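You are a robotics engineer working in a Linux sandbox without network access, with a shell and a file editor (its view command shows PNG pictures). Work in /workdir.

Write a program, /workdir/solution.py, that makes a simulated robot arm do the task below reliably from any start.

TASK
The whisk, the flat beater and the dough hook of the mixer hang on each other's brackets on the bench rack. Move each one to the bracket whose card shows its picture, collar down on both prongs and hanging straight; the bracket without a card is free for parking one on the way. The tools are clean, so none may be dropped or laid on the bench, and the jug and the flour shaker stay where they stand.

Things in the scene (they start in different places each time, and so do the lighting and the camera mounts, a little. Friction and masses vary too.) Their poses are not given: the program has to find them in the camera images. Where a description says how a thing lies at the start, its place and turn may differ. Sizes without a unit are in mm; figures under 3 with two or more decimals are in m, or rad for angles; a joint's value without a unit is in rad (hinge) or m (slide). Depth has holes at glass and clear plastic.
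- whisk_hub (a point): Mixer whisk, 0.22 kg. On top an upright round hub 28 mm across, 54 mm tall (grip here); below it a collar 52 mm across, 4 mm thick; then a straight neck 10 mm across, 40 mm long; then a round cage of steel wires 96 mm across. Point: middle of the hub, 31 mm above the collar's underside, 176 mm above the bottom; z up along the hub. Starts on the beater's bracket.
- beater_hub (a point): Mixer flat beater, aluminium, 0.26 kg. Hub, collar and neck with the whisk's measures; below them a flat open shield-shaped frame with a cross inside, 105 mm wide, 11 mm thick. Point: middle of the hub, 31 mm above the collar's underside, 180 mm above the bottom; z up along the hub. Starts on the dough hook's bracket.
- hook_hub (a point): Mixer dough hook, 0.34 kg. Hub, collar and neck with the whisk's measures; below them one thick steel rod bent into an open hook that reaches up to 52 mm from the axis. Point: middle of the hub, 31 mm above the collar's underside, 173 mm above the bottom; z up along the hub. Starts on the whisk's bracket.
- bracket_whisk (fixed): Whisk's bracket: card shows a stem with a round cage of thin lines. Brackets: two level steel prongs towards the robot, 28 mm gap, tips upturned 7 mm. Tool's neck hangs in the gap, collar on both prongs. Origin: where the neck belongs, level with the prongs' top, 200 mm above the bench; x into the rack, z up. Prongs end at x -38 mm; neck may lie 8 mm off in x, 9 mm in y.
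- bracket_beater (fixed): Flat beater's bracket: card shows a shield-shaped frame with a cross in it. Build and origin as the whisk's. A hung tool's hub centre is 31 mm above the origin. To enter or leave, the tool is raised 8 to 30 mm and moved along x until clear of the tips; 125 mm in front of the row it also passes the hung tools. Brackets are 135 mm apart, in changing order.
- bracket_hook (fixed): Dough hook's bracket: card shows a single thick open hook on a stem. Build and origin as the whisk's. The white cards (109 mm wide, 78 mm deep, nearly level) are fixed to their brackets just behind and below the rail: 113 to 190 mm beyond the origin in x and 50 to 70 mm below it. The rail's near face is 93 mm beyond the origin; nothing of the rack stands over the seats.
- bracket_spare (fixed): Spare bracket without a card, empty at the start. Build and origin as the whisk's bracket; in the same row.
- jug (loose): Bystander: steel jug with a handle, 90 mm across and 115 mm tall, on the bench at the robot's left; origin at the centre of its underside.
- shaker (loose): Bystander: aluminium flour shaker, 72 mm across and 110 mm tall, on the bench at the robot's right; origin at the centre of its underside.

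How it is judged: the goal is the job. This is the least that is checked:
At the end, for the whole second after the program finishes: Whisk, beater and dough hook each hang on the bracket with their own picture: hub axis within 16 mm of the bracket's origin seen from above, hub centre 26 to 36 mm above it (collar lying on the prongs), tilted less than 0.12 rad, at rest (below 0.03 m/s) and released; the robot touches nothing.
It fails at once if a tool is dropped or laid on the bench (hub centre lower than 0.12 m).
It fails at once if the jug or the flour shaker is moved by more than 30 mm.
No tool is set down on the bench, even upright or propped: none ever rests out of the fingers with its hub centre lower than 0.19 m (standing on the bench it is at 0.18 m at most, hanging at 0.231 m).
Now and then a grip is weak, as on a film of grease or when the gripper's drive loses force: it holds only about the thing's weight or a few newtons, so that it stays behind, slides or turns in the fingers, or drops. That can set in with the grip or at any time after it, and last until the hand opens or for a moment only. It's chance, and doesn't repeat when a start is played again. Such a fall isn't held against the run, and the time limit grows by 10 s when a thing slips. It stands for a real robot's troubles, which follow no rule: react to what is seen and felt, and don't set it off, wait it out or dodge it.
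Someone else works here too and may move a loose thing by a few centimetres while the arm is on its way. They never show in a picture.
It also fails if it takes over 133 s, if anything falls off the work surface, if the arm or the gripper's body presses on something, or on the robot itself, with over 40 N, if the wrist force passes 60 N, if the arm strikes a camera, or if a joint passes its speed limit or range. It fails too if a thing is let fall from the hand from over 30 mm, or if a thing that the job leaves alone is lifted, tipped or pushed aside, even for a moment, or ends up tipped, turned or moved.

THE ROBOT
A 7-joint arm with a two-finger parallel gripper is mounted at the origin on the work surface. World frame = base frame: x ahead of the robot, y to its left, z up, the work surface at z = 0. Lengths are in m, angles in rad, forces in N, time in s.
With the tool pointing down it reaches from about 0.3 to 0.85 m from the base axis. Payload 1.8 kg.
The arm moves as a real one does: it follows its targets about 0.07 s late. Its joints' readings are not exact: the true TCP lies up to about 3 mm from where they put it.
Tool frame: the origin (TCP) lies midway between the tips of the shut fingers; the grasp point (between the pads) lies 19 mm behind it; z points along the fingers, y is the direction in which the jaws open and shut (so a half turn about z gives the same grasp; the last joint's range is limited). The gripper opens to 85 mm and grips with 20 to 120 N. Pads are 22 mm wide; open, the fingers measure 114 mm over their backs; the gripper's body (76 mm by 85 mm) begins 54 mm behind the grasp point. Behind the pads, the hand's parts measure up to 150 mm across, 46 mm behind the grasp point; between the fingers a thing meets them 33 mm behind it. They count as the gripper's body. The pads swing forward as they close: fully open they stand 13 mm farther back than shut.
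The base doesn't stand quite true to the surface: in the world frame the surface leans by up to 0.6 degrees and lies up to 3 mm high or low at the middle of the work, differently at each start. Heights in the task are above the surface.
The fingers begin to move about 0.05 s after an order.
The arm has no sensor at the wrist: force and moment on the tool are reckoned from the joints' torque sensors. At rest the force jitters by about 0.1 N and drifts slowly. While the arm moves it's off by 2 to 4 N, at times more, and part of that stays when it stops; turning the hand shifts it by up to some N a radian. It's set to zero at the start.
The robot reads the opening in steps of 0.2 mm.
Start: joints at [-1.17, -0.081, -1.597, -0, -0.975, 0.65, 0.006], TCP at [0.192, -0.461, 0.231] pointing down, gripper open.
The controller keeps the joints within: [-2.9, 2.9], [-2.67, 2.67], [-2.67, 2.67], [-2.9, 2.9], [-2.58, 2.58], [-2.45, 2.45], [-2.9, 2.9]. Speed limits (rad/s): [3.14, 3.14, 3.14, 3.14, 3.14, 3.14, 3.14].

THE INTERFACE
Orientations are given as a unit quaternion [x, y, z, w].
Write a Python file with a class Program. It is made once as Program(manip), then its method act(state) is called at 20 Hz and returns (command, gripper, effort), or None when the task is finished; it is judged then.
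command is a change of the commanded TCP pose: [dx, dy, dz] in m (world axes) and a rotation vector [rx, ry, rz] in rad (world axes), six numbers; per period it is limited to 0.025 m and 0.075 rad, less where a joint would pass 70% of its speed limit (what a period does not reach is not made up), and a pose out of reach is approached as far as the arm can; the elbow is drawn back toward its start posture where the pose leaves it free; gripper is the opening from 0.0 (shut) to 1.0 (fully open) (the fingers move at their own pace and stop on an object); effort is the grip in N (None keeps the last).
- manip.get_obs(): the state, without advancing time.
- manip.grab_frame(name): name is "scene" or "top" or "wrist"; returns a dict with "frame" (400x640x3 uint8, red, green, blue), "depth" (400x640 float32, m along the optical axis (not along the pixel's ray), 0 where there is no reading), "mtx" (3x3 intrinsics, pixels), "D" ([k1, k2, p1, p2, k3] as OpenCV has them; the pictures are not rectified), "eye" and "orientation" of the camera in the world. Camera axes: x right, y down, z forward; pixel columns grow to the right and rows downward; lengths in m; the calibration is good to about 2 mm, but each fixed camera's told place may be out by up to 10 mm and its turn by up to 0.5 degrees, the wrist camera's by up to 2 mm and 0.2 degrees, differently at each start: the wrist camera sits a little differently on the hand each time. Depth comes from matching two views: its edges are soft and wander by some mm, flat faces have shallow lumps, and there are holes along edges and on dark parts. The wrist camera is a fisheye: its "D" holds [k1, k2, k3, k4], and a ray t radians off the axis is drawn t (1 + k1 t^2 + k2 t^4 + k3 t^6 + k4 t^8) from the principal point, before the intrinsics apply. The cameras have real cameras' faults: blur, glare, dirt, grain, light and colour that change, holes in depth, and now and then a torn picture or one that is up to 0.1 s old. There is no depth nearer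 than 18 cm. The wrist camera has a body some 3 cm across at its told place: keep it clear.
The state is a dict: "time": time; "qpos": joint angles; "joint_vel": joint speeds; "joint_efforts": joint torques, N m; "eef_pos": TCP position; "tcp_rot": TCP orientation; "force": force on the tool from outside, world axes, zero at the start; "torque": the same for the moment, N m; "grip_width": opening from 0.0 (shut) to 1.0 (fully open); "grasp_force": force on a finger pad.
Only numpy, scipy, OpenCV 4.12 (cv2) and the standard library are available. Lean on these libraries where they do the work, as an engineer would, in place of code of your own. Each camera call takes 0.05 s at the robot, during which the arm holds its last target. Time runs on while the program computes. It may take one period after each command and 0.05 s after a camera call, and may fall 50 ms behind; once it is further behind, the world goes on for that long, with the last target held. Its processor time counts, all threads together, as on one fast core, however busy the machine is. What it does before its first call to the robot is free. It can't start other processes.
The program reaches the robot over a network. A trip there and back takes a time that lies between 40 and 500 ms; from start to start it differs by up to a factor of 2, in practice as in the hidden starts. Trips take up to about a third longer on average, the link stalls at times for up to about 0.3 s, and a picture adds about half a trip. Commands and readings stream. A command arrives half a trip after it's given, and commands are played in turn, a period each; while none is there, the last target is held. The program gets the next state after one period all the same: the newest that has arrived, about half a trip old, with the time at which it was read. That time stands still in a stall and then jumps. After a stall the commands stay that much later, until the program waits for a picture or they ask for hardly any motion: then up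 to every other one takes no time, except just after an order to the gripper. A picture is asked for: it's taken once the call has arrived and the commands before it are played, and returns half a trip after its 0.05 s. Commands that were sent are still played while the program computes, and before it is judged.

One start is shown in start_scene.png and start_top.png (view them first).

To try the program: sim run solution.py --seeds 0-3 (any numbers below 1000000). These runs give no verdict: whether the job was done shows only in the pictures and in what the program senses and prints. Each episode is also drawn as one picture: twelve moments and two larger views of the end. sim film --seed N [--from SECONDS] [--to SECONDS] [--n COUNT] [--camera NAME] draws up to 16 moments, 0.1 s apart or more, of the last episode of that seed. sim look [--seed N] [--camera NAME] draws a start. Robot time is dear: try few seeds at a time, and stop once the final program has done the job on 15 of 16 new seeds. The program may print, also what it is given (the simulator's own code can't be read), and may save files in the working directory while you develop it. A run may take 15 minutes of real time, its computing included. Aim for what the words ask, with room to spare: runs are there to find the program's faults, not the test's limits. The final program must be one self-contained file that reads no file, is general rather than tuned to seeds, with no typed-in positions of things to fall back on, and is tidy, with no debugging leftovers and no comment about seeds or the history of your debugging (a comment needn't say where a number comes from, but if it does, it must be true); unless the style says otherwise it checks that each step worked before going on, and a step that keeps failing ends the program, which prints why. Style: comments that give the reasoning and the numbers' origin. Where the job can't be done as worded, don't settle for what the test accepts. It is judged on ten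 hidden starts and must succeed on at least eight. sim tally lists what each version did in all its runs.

View /workdir/start_scene.png

View /workdir/start_top.png

```bash
cd /workdir; ls -la; sim --help; nproc; python3 -c "import cv2,scipy,numpy;print(cv2.__version__,scipy.__version__,numpy.__version__)"; pip list 2>/dev/null
```

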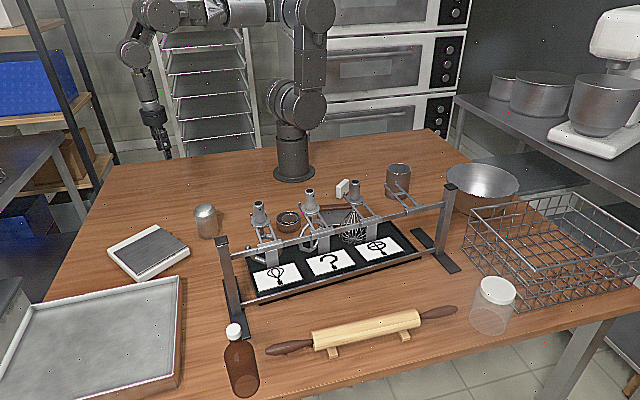

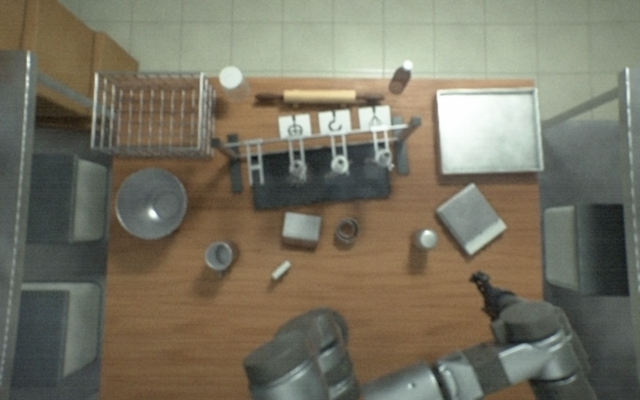

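```text
total 840
drwxr-xr-x  3 agent agent   4096 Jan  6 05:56 .
drwxr-xr-x 23 root  root    4096 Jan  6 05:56 ..
drwxr-xr-x  2 agent agent   4096 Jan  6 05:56 pics
-rw-r--r--  1 agent agent 530574 Jan  1  1970 start_scene.png
-rw-r--r--  1 agent agent 314575 Jan  1  1970 start_top.png
usage: sim [-h] {run,look,film,tally} ...

positional arguments:
  {run,look,film,tally}

options:
  -h, --help            show this help message and exit
4
4.12.0 1.16.1 2.3.5
```

```bash
cd /workdir; for c in run look film tally; do sim $c --help; done; ls pics; sim tally
```

```bash
cd /workdir; python3 -c "
import cv2
a=cv2.imread('start_scene.png')[160:340,200:480];b=cv2.imread('start_top.png')[80:260,180:460]
import numpy as np
cv2.imwrite('z.png',cv2.resize(np.vstack([a,b]),None,fx=4,fy=4,interpolation=cv2.INTER_CUBIC))"
```

View /workdir/z.png

```text
usage: sim run [-h] [--seeds SEEDS] [--film] program

positional arguments:
  program

options:
  -h, --help     show this help message and exit
  --seeds SEEDS
  --film
usage: sim look [-h] [--seed SEED] [--camera CAMERA]

options:
  -h, --help       show this help message and exit
  --seed SEED
  --camera CAMERA
usage: sim film [-h] [--seed SEED] [--from START] [--to STOP] [--n N]
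                [--camera CAMERA]

options:
  -h, --help       show this help message and exit
  --seed SEED
  --from START
  --to STOP
  --n N
  --camera CAMERA
usage: sim tally [-h] [program]

positional arguments:
  program

options:
  -h, --help  show this help message and exit
no runs yet
```

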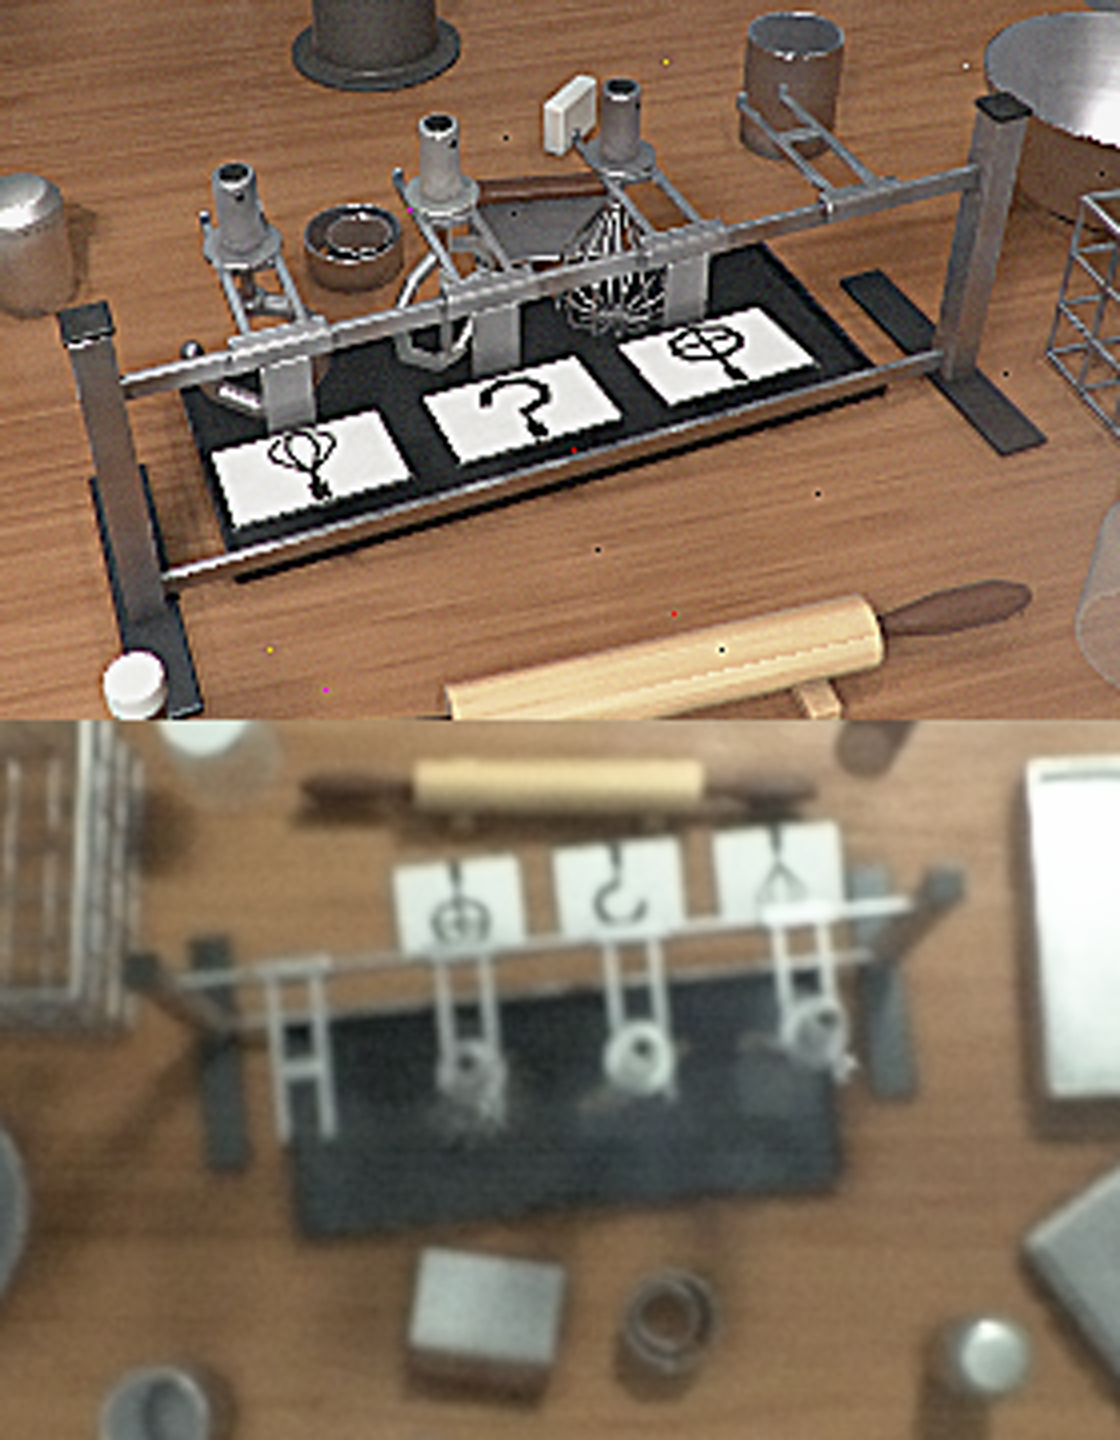

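```bash
cd /workdir; for s in 1 2 3 4 5 6; do for c in top scene; do sim look --seed $s --camera $c; done; done; sim look --seed 1 --camera wrist; ls pics
```

```text
picture: /workdir/pics/look_1.png
picture: /workdir/pics/look_2.png
picture: /workdir/pics/look_3.png
picture: /workdir/pics/look_4.png
picture: /workdir/pics/look_5.png
picture: /workdir/pics/look_6.png
picture: /workdir/pics/look_7.png
picture: /workdir/pics/look_8.png
picture: /workdir/pics/look_9.png
picture: /workdir/pics/look_10.png
picture: /workdir/pics/look_11.png
picture: /workdir/pics/look_12.png
picture: /workdir/pics/look_13.png
look_1.png
look_10.png
look_11.png
look_12.png
look_13.png
look_2.png
look_3.png
look_4.png
look_5.png
look_6.png
look_7.png
look_8.png
look_9.png
```

```bash
cd /workdir; python3 -c "
import cv2,numpy as np
I=[cv2.imread(f'pics/look_{i}.png') for i in range(1,14)]
print([i.shape for i in I])
cv2.imwrite('z.png',np.vstack([np.hstack(I[0:6:2]),np.hstack(I[1:6:2]),np.hstack(I[6:12:2]),np.hstack(I[7:12:2])]))"
```

View /workdir/z.png

View /workdir/pics/look_13.png

```text
[(400, 640, 3), (400, 640, 3), (400, 640, 3), (400, 640, 3), (400, 640, 3), (400, 640, 3), (400, 640, 3), (400, 640, 3), (400, 640, 3), (400, 640, 3), (400, 640, 3), (400, 640, 3), (400, 640, 3)]
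```

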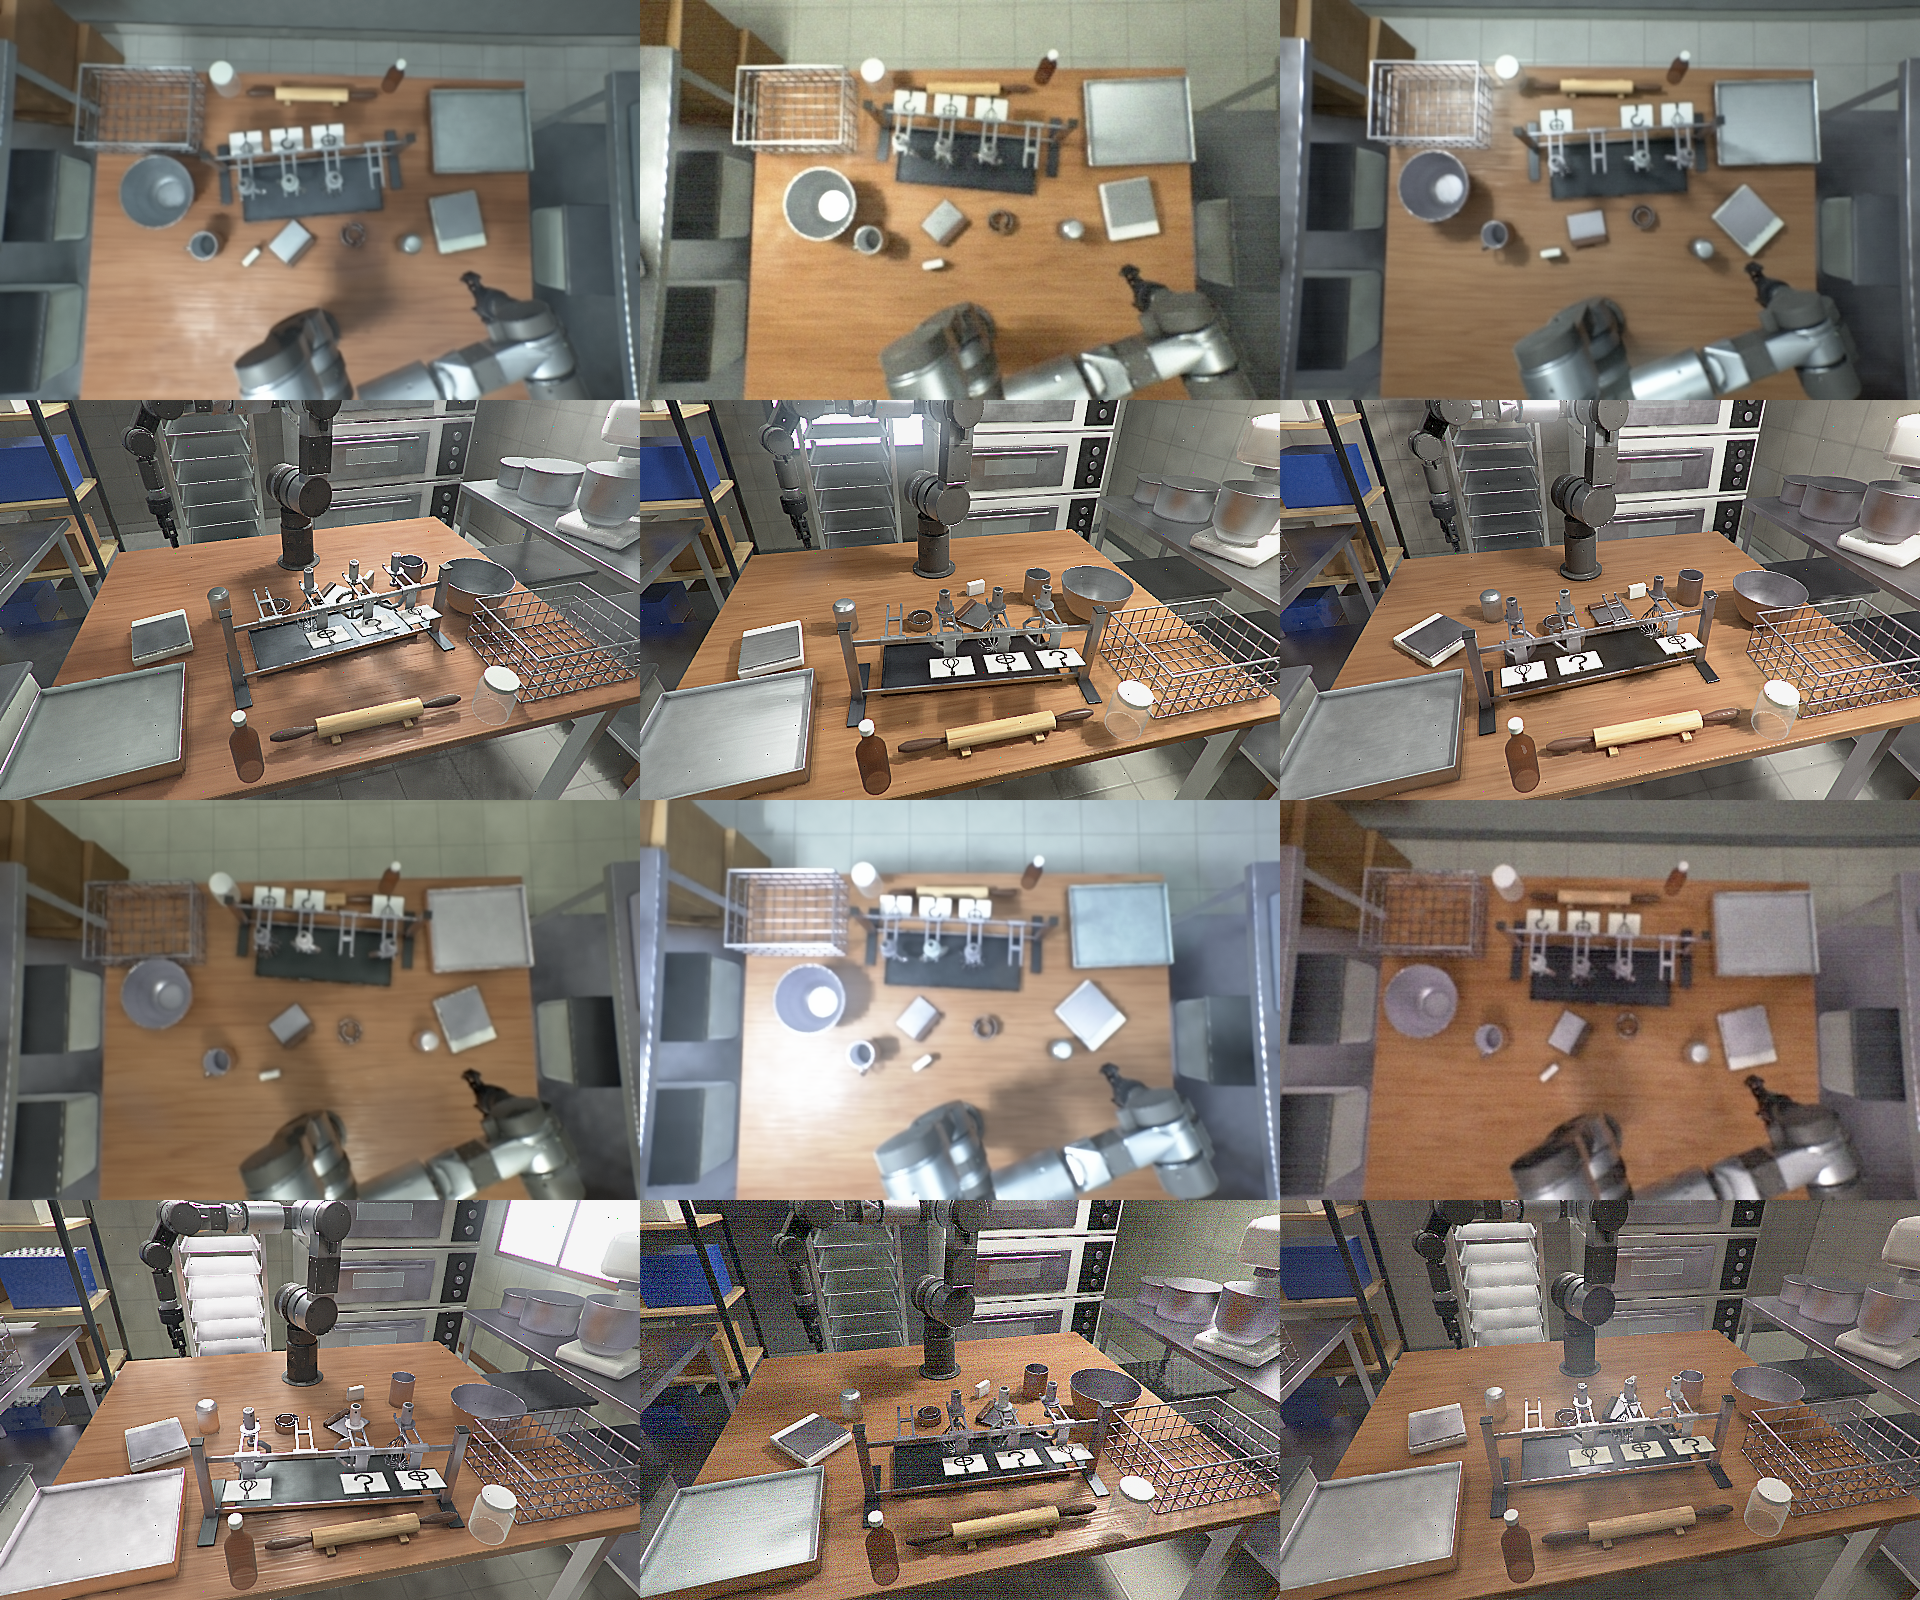

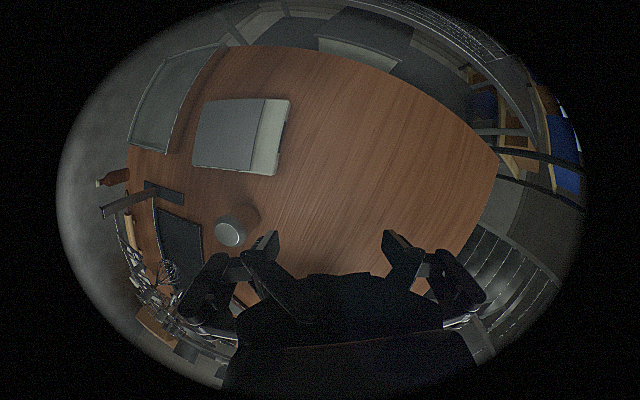

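```bash
cd /workdir; mkdir -p data; cat > probe0.py <<'E'
import numpy as np, pickle, time
class Program:
    def __init__(s, m): s.m=m; s.n=0
    def act(s, st):
        s.n+=1
        if s.n==1:
            print(st)
            d={}
            for c in ['top','scene','wrist']:
                d[c]=s.m.grab_frame(c); print(c,{k:v for k,v in d[c].items() if k not in('frame','depth')}, s.m.get_obs()['time'])
            d['st']=st
            pickle.dump(d,open('data/p0_%d.pkl'%int(time.time()*1000),'wb'))
        print(st['time'])
        if s.n>6: return None
        return np.zeros(6),1.0,None
E
sim run probe0.py --seeds 1; ls data
```

```text
seed 1: ran (2.34 s)
  peaks (forces smoothed over 0.04 s; joint_speed as a share of its limit): {'wrist_N': 0.86, 'joint_speed': 0.01}
  printed:
    {'time': 0.0, 'qpos': array([-1.16989163e+00, -7.57610829e-02, -1.60903275e+00,  1.25140922e-03,
           -9.77295761e-01,  6.50399295e-01,  6.19134881e-03]), 'joint_vel': array([-0.00182281,  0.01978601, -0.03131507,  0.00528679, -0.01119287,
            0.00819203,  0.00029094]), 'joint_efforts': array([ 2.32692874e-01, -3.37085488e+01,  3.69497891e+01, -1.67640660e+00,
            2.14565352e+00,  4.07763948e-02,  3.87592289e-03]), 'eef_pos': array([ 0.1903045 , -0.45551923,  0.22217395]), 'tcp_rot': array([ 0.8320059 , -0.55468185, -0.00774939, -0.00584579]), 'force': array([0., 0., 0.]), 'torque': array([ 0.00210105, -0.00480711,  0.00142223]), 'grasp_force': 0.0, 'grip_width': 0.9994379391100702}
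    top {'mtx': array([[355.13333333,   0.        , 319.5       ],
           [  0.        , 355.13333333, 199.5       ],
           [  0.        ,   0.        ,   1.        ]]), 'D': array([-0.05,  0.06,  0.  ,  0.  ,  0.  ]), 'eye': array([0.38093307, 0.02470514, 1.28368608]), 'orientation': array([ 0.71205873, -0.70111505,  0.03326799, -0.01741532])} 0.1667
    scene {'mtx': array([[366.35,   0.  , 321.98],
           [  0.  , 366.46, 193.03],
           [  0.  ,   0.  ,   1.  ]]), 'D': array([-0.0326 ,  0.03686, -0.00016, -0.00024, -0.01284]), 'eye': array([ 1.39724779, -0.20631473,  0.75732415]), 'orientation': array([ 0.69288797,  0.54532624, -0.29924226, -0.3646637 ])} 0.3917
    wrist {'mtx': array([[180.91111111,   0.        , 319.37777778],
           [  0.        , 161.01111111, 204.88888889],
           [  0.        ,   0.        ,   1.        ]]), 'D': array([-0.01477, -0.03108,  0.00975, -0.00104]), 'eye': array([ 0.22659088, -0.51486553,  0.36418107]), 'orientation': array([-0.19423535,  0.97037754,  0.14098285, -0.02763858])} 0.625
    0.0
    0.675
    0.725
    0.775
    0.825
    0.875
    0.925
seed 1 drawn, picture: /workdir/pics/film_1_1.png
1 run
p0_1799215109019.pkl
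```

```bash
cd /workdir; cat > t.py <<'E'
import pickle,glob,numpy as np,cv2
from scipy.spatial.transform import Rotation as R
np.set_printoptions(precision=4,suppress=True)
d=pickle.load(open(glob.glob('data/p0*')[0],'rb'))
st=d['st'];T=R.from_quat(st['tcp_rot']);print(T.as_matrix())
w=d['wrist'];print(T.inv().apply(w['eye']-st['eef_pos']));print((T.inv()*R.from_quat(w['orientation'])).as_matrix())
o=[]
for c in ['top','scene','wrist']:
    f=d[c];z=f['depth'];K=f['mtx']
    uv=np.stack(np.meshgrid(np.arange(640.),np.arange(400.)),-1).reshape(-1,1,2)
    n=(cv2.fisheye.undistortPoints(uv,K,f['D']) if c=='wrist' else cv2.undistortPoints(uv,K,f['D'])).reshape(400,640,2)
    P=np.dstack([n,np.ones((400,640))])*z[...,None]
    P=P@R.from_quat(f['orientation']).as_matrix().T+f['eye']
    h=cv2.applyColorMap(np.clip((P[...,2]+.02)/.3*255,0,255).astype('u1'),cv2.COLORMAP_TURBO);h[z==0]=0
    o.append(np.hstack([f['frame'][...,::-1],h]))
cv2.imwrite('z.png',cv2.resize(np.vstack(o),None,fx=1.5,fy=1.5,interpolation=0))
E
python3 t.py
```

View /workdir/z.png

```text
[[ 0.3845 -0.9231 -0.0064]
 [-0.9229 -0.3846  0.0183]
 [-0.0194 -0.0011 -0.9998]]
[ 0.066  -0.0108 -0.1433]
[[ 0.0002 -0.9641 -0.2657]
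 [ 1.      0.0002  0.0001]
 [-0.     -0.2657  0.9641]]
```

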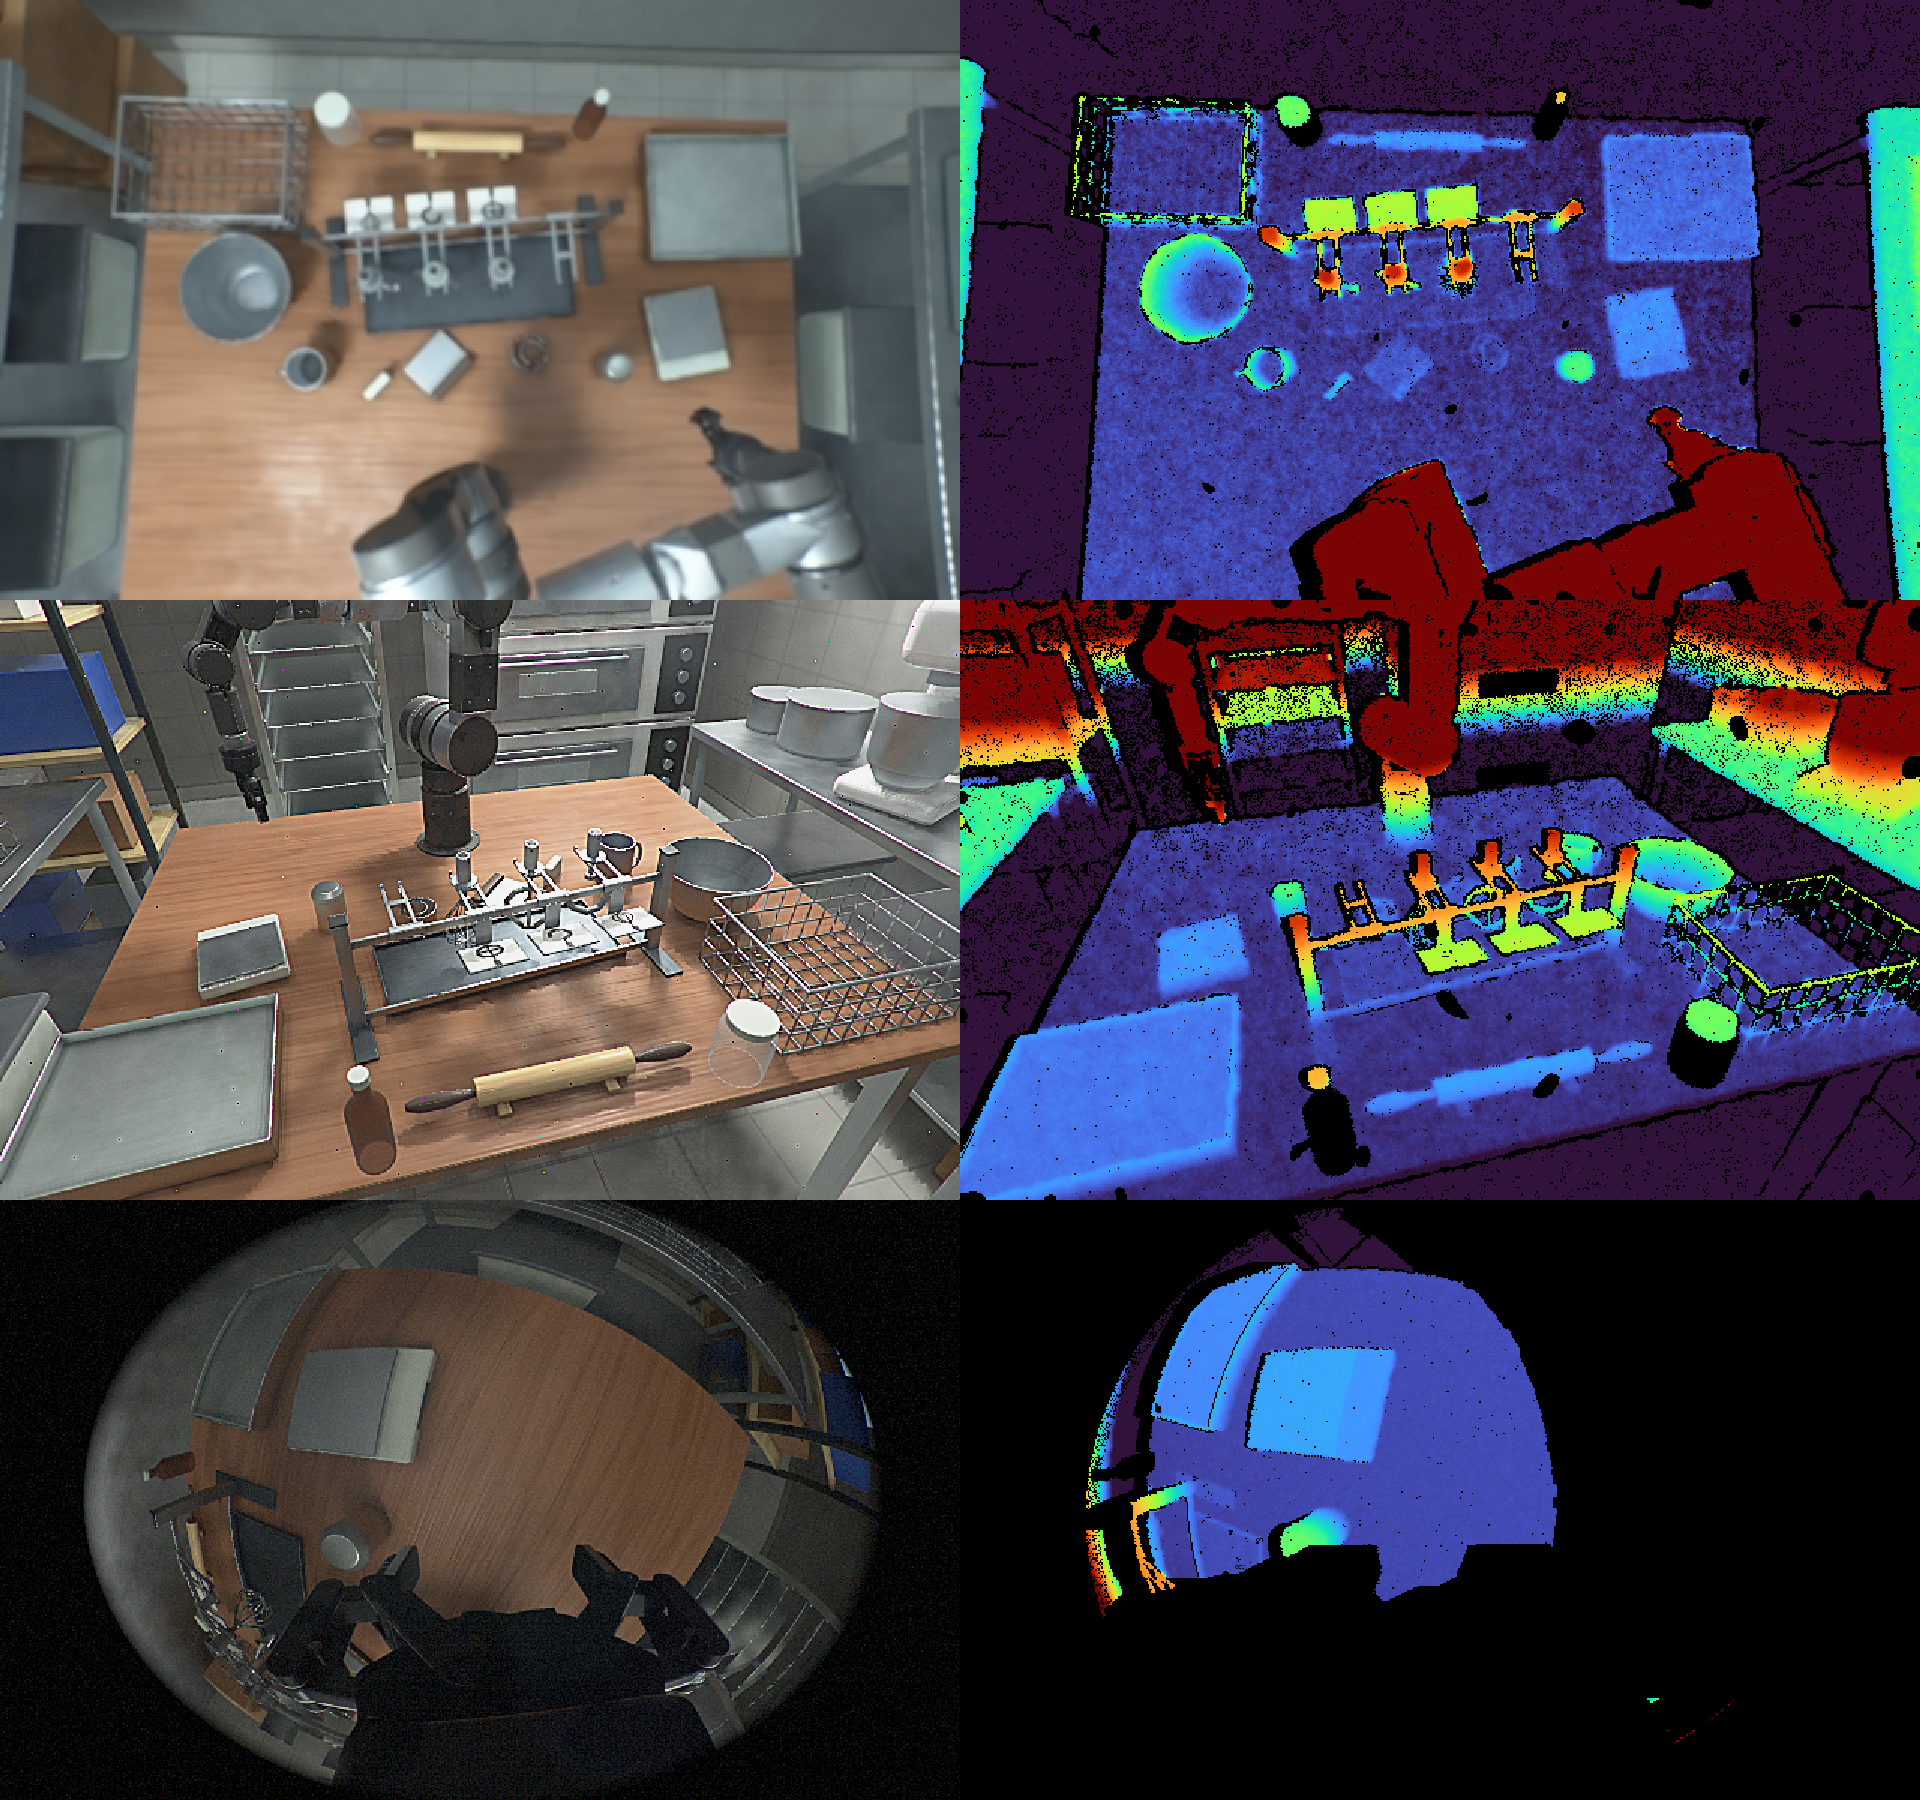

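```bash
cd /workdir; cat > probe1.py <<'E'
import numpy as np, pickle, time
from scipy.spatial.transform import Rotation as R
class Program:
    def __init__(s, m): s.m=m; s.g=None; s.log=[]; s.d={'w':[]}
    def act(s, st):
        s.st=st
        if s.g is None:
            s.p=st['eef_pos'].copy(); s.R=R.from_quat(st['tcp_rot']); s.g=s.run()
        s.log.append((dict(st),s.p.copy(),s.R.as_quat()))
        c=next(s.g,None)
        if c is None:
            s.d['log']=s.log
            pickle.dump(s.d,open('data/p1_%d.pkl'%int(time.time()*1000),'wb')); return None
        return c,1.0,None
    def wait(s,n):
        for i in range(n): yield np.zeros(6)
    def move(s,p,yaw,T):
        R1=R.from_euler('z',yaw)*R.from_euler('x',np.pi)
        dp=np.array(p)-s.p; dr=(R1*s.R.inv()).as_rotvec(); n=int(T*20)
        u=np.linspace(0,1,n+1); u=np.diff(u**3*(10-15*u+6*u*u))
        for k in u:
            s.p=s.p+dp*k; s.R=R.from_rotvec(dr*k)*s.R
            yield np.r_[dp*k,dr*k]
    def run(s):
        for c in ['top','scene']: s.d[c]=s.m.grab_frame(c)
        yield from s.wait(10)
        yield from s.move([0.25,-0.44,0.36],-1.1,1)
        yield from s.move([0.58,-0.2,0.35],0,2.5)
        for y in [-0.2,-0.07,0.07,0.2]:
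            yield from s.move([0.58,y,0.35],0,1)
            yield from s.wait(15)
            f=s.m.grab_frame('wrist'); f['st']=s.m.get_obs(); s.d['w'].append(f)
            print(s.st['time'],s.st['eef_pos']-s.p,(R.from_quat(s.st['tcp_rot'])*s.R.inv()).as_rotvec().round(4),s.st['qpos'].round(2),s.st['force'].round(2))
        for c in ['top','scene']: s.d[c+'2']=s.m.grab_frame(c)
E
sim run probe1.py --seeds 1-3; ls data
```

```text
seed 1: ran (14.11 s)
  peaks (forces smoothed over 0.04 s; joint_speed as a share of its limit): {'wrist_N': 1.71, 'joint_speed': 0.18}
  printed:
    6.1417 [ 0.00212895 -0.0059782   0.00843078] [-0.0008 -0.0183  0.0002] [-0.34  0.23 -1.05  0.01 -0.87  0.97 -0.34] [-0.3   4.77  0.5 ]
    8.1167 [ 0.00196505 -0.00542028  0.00940219] [-0.001  -0.0198  0.0008] [-0.12  0.14 -1.15  0.   -0.91  0.93 -0.13] [2.2  4.05 1.23]
    10.1 [ 0.00194929 -0.00630179  0.00906451] [-0.0016 -0.0192 -0.0005] [ 0.12  0.14 -1.15 -0.   -0.91  0.93  0.12] [ 0.44  4.25 -0.28]
    12.075 [ 0.00210995 -0.00580956  0.00889832] [-0.0015 -0.019   0.0002] [ 0.33  0.22 -1.07 -0.01 -0.87  0.97  0.33] [ 2.03  3.07 -0.48]
seed 2: ran (13.96 s)
  peaks (forces smoothed over 0.04 s; joint_speed as a share of its limit): {'wrist_N': 1.26, 'joint_speed': 0.18}
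  printed:
    6.1083 [ 0.00019917 -0.0016508   0.00248312] [-0.0011 -0.0071  0.    ] [-0.33  0.23 -1.07  0.   -0.87  0.97 -0.33] [-0.12  1.78  1.08]
    8.075 [ 2.86003189e-06 -1.06529974e-03  3.31856652e-03] [-0.0011 -0.0084  0.0007] [-0.12  0.14 -1.15 -0.   -0.91  0.93 -0.12] [ 0.08  0.81 -0.03]
    10.0333 [-1.57025832e-06 -1.88389538e-03  3.02426121e-03] [-0.0017 -0.0079 -0.0005] [ 0.12  0.14 -1.15 -0.   -0.91  0.93  0.12] [-1.44  0.56  0.16]
    11.9917 [ 9.51718703e-05 -1.23866136e-03  2.86330627e-03] [-0.0012 -0.0076  0.0003] [ 0.34  0.23 -1.07 -0.   -0.87  0.97  0.34] [0.36 0.11 0.36]
seed 3: ran (13.51 s)
  peaks (forces smoothed over 0.04 s; joint_speed as a share of its limit): {'wrist_N': 1.24, 'joint_speed': 0.18}
  printed:
    6.0167 [ 0.00013005 -0.00156566  0.0024458 ] [-0.001  -0.0068  0.0001] [-0.33  0.23 -1.07  0.   -0.87  0.97 -0.33] [-1.19 -0.1  -0.83]
    7.9167 [-2.77785001e-05 -1.02192198e-03  3.31635492e-03] [-0.0012 -0.0083  0.0007] [-0.12  0.14 -1.15 -0.   -0.91  0.93 -0.12] [-0.82 -0.84 -1.67]
    9.8167 [-2.30475677e-05 -1.80916666e-03  3.04871836e-03] [-0.0017 -0.0077 -0.0004] [ 0.12  0.14 -1.15 -0.   -0.91  0.93  0.12] [-2.32 -0.5  -1.39]
    11.725 [ 6.70013666e-05 -1.12508973e-03  2.93353110e-03] [-0.0012 -0.0075  0.0003] [ 0.34  0.23 -1.07 -0.   -0.87  0.97  0.34] [-2.11 -0.76 -2.14]
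seed 1 drawn, picture: /workdir/pics/film_4_1.png
seed 2 drawn, picture: /workdir/pics/film_4_2.png
seed 3 drawn, picture: /workdir/pics/film_4_3.png
3 run
p0_1799215109019.pkl
p1_1799215225897.pkl
p1_1799215226055.pkl
p1_1799215226579.pkl
```

```bash
cd /workdir; cat > u.py <<'E'
import pickle,glob,numpy as np,cv2
from scipy.spatial.transform import Rotation as R
np.set_printoptions(precision=4,suppress=True,linewidth=200)
def cloud(f,fish):
    z=f['depth'];K=f['mtx']
    uv=np.stack(np.meshgrid(np.arange(640.),np.arange(400.)),-1).reshape(-1,1,2)
    n=(cv2.fisheye.undistortPoints(uv,K,f['D']) if fish else cv2.undistortPoints(uv,K,f['D'])).reshape(400,640,2)
    P=np.dstack([n,np.ones((400,640))])*z[...,None]
    return P@R.from_quat(f['orientation']).as_matrix().T+f['eye']
def hm(f,fish,lo=-.02,hi=.28):
    P=cloud(f,fish)
    h=cv2.applyColorMap(np.clip((P[...,2]-lo)/(hi-lo)*255,0,255).astype('u1'),cv2.COLORMAP_TURBO);h[f['depth']==0]=0
    return h
E
cat > t.py <<'E'
from u import *
fs=sorted(glob.glob('data/p1*'))
d=pickle.load(open(fs[0],'rb'))
for s,p,q in d['log'][:40]: print(round(s['time'],3),s['eef_pos'],s['eef_pos']-p,s['force'])
o=[np.hstack([f['frame'][:330,100:540,::-1],hm(f,1)[:330,100:540]]) for f in d['w'][1:]]
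cv2.imwrite('z.png',cv2.resize(np.vstack(o),None,fx=2,fy=2,interpolation=2))
E
python3 t.py
```

View /workdir/z.png

View /workdir/pics/film_4_1.png

```text
0.0 [ 0.1903 -0.4555  0.2222] [0. 0. 0.] [0. 0. 0.]
0.442 [ 0.1902 -0.4551  0.2216] [-0.0001  0.0004 -0.0006] [-0.1292  1.755  -0.3706]
0.492 [ 0.1903 -0.4555  0.2221] [ 0.      0.0001 -0.0001] [ 0.4037  1.4225 -0.0938]
0.542 [ 0.1904 -0.4556  0.2224] [ 0.0001 -0.0001  0.0002] [0.1442 1.0972 0.2631]
0.592 [ 0.1903 -0.4553  0.2219] [-0.      0.0002 -0.0003] [ 0.0972  0.6243 -0.1036]
0.642 [ 0.1902 -0.4552  0.2217] [-0.0001  0.0003 -0.0004] [ 0.7839  0.8192 -0.2068]
0.692 [ 0.1903 -0.4555  0.2221] [ 0.      0.     -0.0001] [ 0.6076  0.5046 -0.2421]
0.742 [ 0.1904 -0.4555  0.2222] [ 0.     -0.      0.0001] [ 0.0836  0.3403 -0.2798]
0.792 [ 0.1902 -0.4553  0.2219] [-0.0001  0.0002 -0.0003] [ 0.0137  1.0104 -0.7703]
0.842 [ 0.1903 -0.4553  0.2219] [-0.      0.0002 -0.0003] [ 0.2293  0.7149 -0.3985]
0.892 [ 0.1904 -0.4555  0.2221] [ 0.      0.     -0.0001] [ 0.0393  0.9829 -0.5412]
0.942 [ 0.1903 -0.4555  0.2221] [-0.0001  0.     -0.0002] [-0.1942  1.6834 -0.2458]
0.992 [ 0.1903 -0.4553  0.2219] [-0.0006  0.0001 -0.0014] [-0.1897  1.5149 -0.4003]
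1.042 [ 0.1903 -0.4553  0.2219] [-0.0016 -0.0002 -0.0039] [-0.2554  0.9454  0.0606]
1.092 [ 0.1903 -0.4555  0.2221] [-0.0035 -0.0008 -0.008 ] [-0.0695  0.946   0.3323]
1.142 [ 0.1903 -0.4554  0.2221] [-0.0062 -0.0015 -0.0144] [-0.0901  0.8718 -0.0409]
1.192 [ 0.1903 -0.4553  0.2225] [-0.0097 -0.0023 -0.0222] [-0.5539  1.3058 -1.0866]
1.242 [ 0.1916 -0.4557  0.2256] [-0.0128 -0.0038 -0.029 ] [-0.2708  1.4433 -3.2168]
1.292 [ 0.1944 -0.4563  0.2324] [-0.0149 -0.0057 -0.0335] [-0.6364  1.2468 -1.6075]
1.342 [ 0.1981 -0.4568  0.242 ] [-0.0165 -0.0076 -0.0362] [-0.3175 -0.3388 -2.0266]
1.392 [ 0.2027 -0.4569  0.2533] [-0.0174 -0.0091 -0.0378] [-0.2267  0.1766 -0.7979]
1.442 [ 0.2078 -0.4564  0.2653] [-0.0179 -0.0101 -0.0386] [-0.1062 -0.2406 -1.9989]
1.492 [ 0.2131 -0.4552  0.2775] [-0.0179 -0.0103 -0.0388] [-0.2597  0.3538 -0.9436]
1.542 [ 0.2187 -0.4538  0.2902] [-0.0172 -0.0101 -0.0374] [ 1.2463  0.644  -1.7667]
1.592 [ 0.2244 -0.4522  0.304 ] [-0.0158 -0.0097 -0.0335] [ 0.4309  1.1848 -2.7554]
1.642 [ 0.2303 -0.4511  0.3185] [-0.0135 -0.0095 -0.0272] [-0.5065  1.6463 -0.4286]
1.692 [ 0.2359 -0.4502  0.3322] [-0.0106 -0.0093 -0.0198] [0.752  1.1355 0.2458]
1.742 [ 0.2409 -0.4492  0.3436] [-0.0075 -0.0087 -0.0127] [-0.2336  0.1961 -0.3598]
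1.792 [ 0.245  -0.448   0.3529] [-0.0045 -0.0078 -0.0059] [-0.8242  1.8103 -0.845 ]
1.842 [ 0.2484 -0.4471  0.3604] [-0.0016 -0.0071  0.0005] [-0.0678  1.1494 -1.1305]
1.892 [ 0.2506 -0.4466  0.3659] [ 0.0006 -0.0066  0.0059] [ 0.8283  0.5418 -0.0119]
1.942 [ 0.2519 -0.4463  0.3693] [ 0.0019 -0.0063  0.0093] [1.1515 1.1805 0.5496]
1.992 [ 0.2524 -0.4461  0.3704] [ 0.0022 -0.0062  0.0104] [0.5673 1.4674 0.4082]
2.042 [ 0.2523 -0.4458  0.37  ] [ 0.0017 -0.0063  0.01  ] [0.2828 1.601  0.0152]
2.092 [ 0.252  -0.4455  0.3691] [ 0.0005 -0.0066  0.0091] [ 0.3448  0.8954 -1.2463]
2.142 [ 0.2519 -0.4455  0.3687] [-0.0009 -0.0076  0.0088] [ 0.287   0.6116 -0.7846]
2.192 [ 0.2521 -0.4456  0.369 ] [-0.0027 -0.009   0.0091] [-0.0441  0.3852 -0.9583]
2.242 [ 0.2526 -0.4453  0.3691] [-0.0047 -0.0105  0.0093] [ 0.2517  0.5521 -0.239 ]
2.292 [ 0.2537 -0.4446  0.3689] [-0.0068 -0.0123  0.0093] [-0.2938  1.3148 -0.4799]
2.342 [ 0.2554 -0.4436  0.3688] [-0.0091 -0.0141  0.0092] [-0.7469  1.0266 -0.7809]
```

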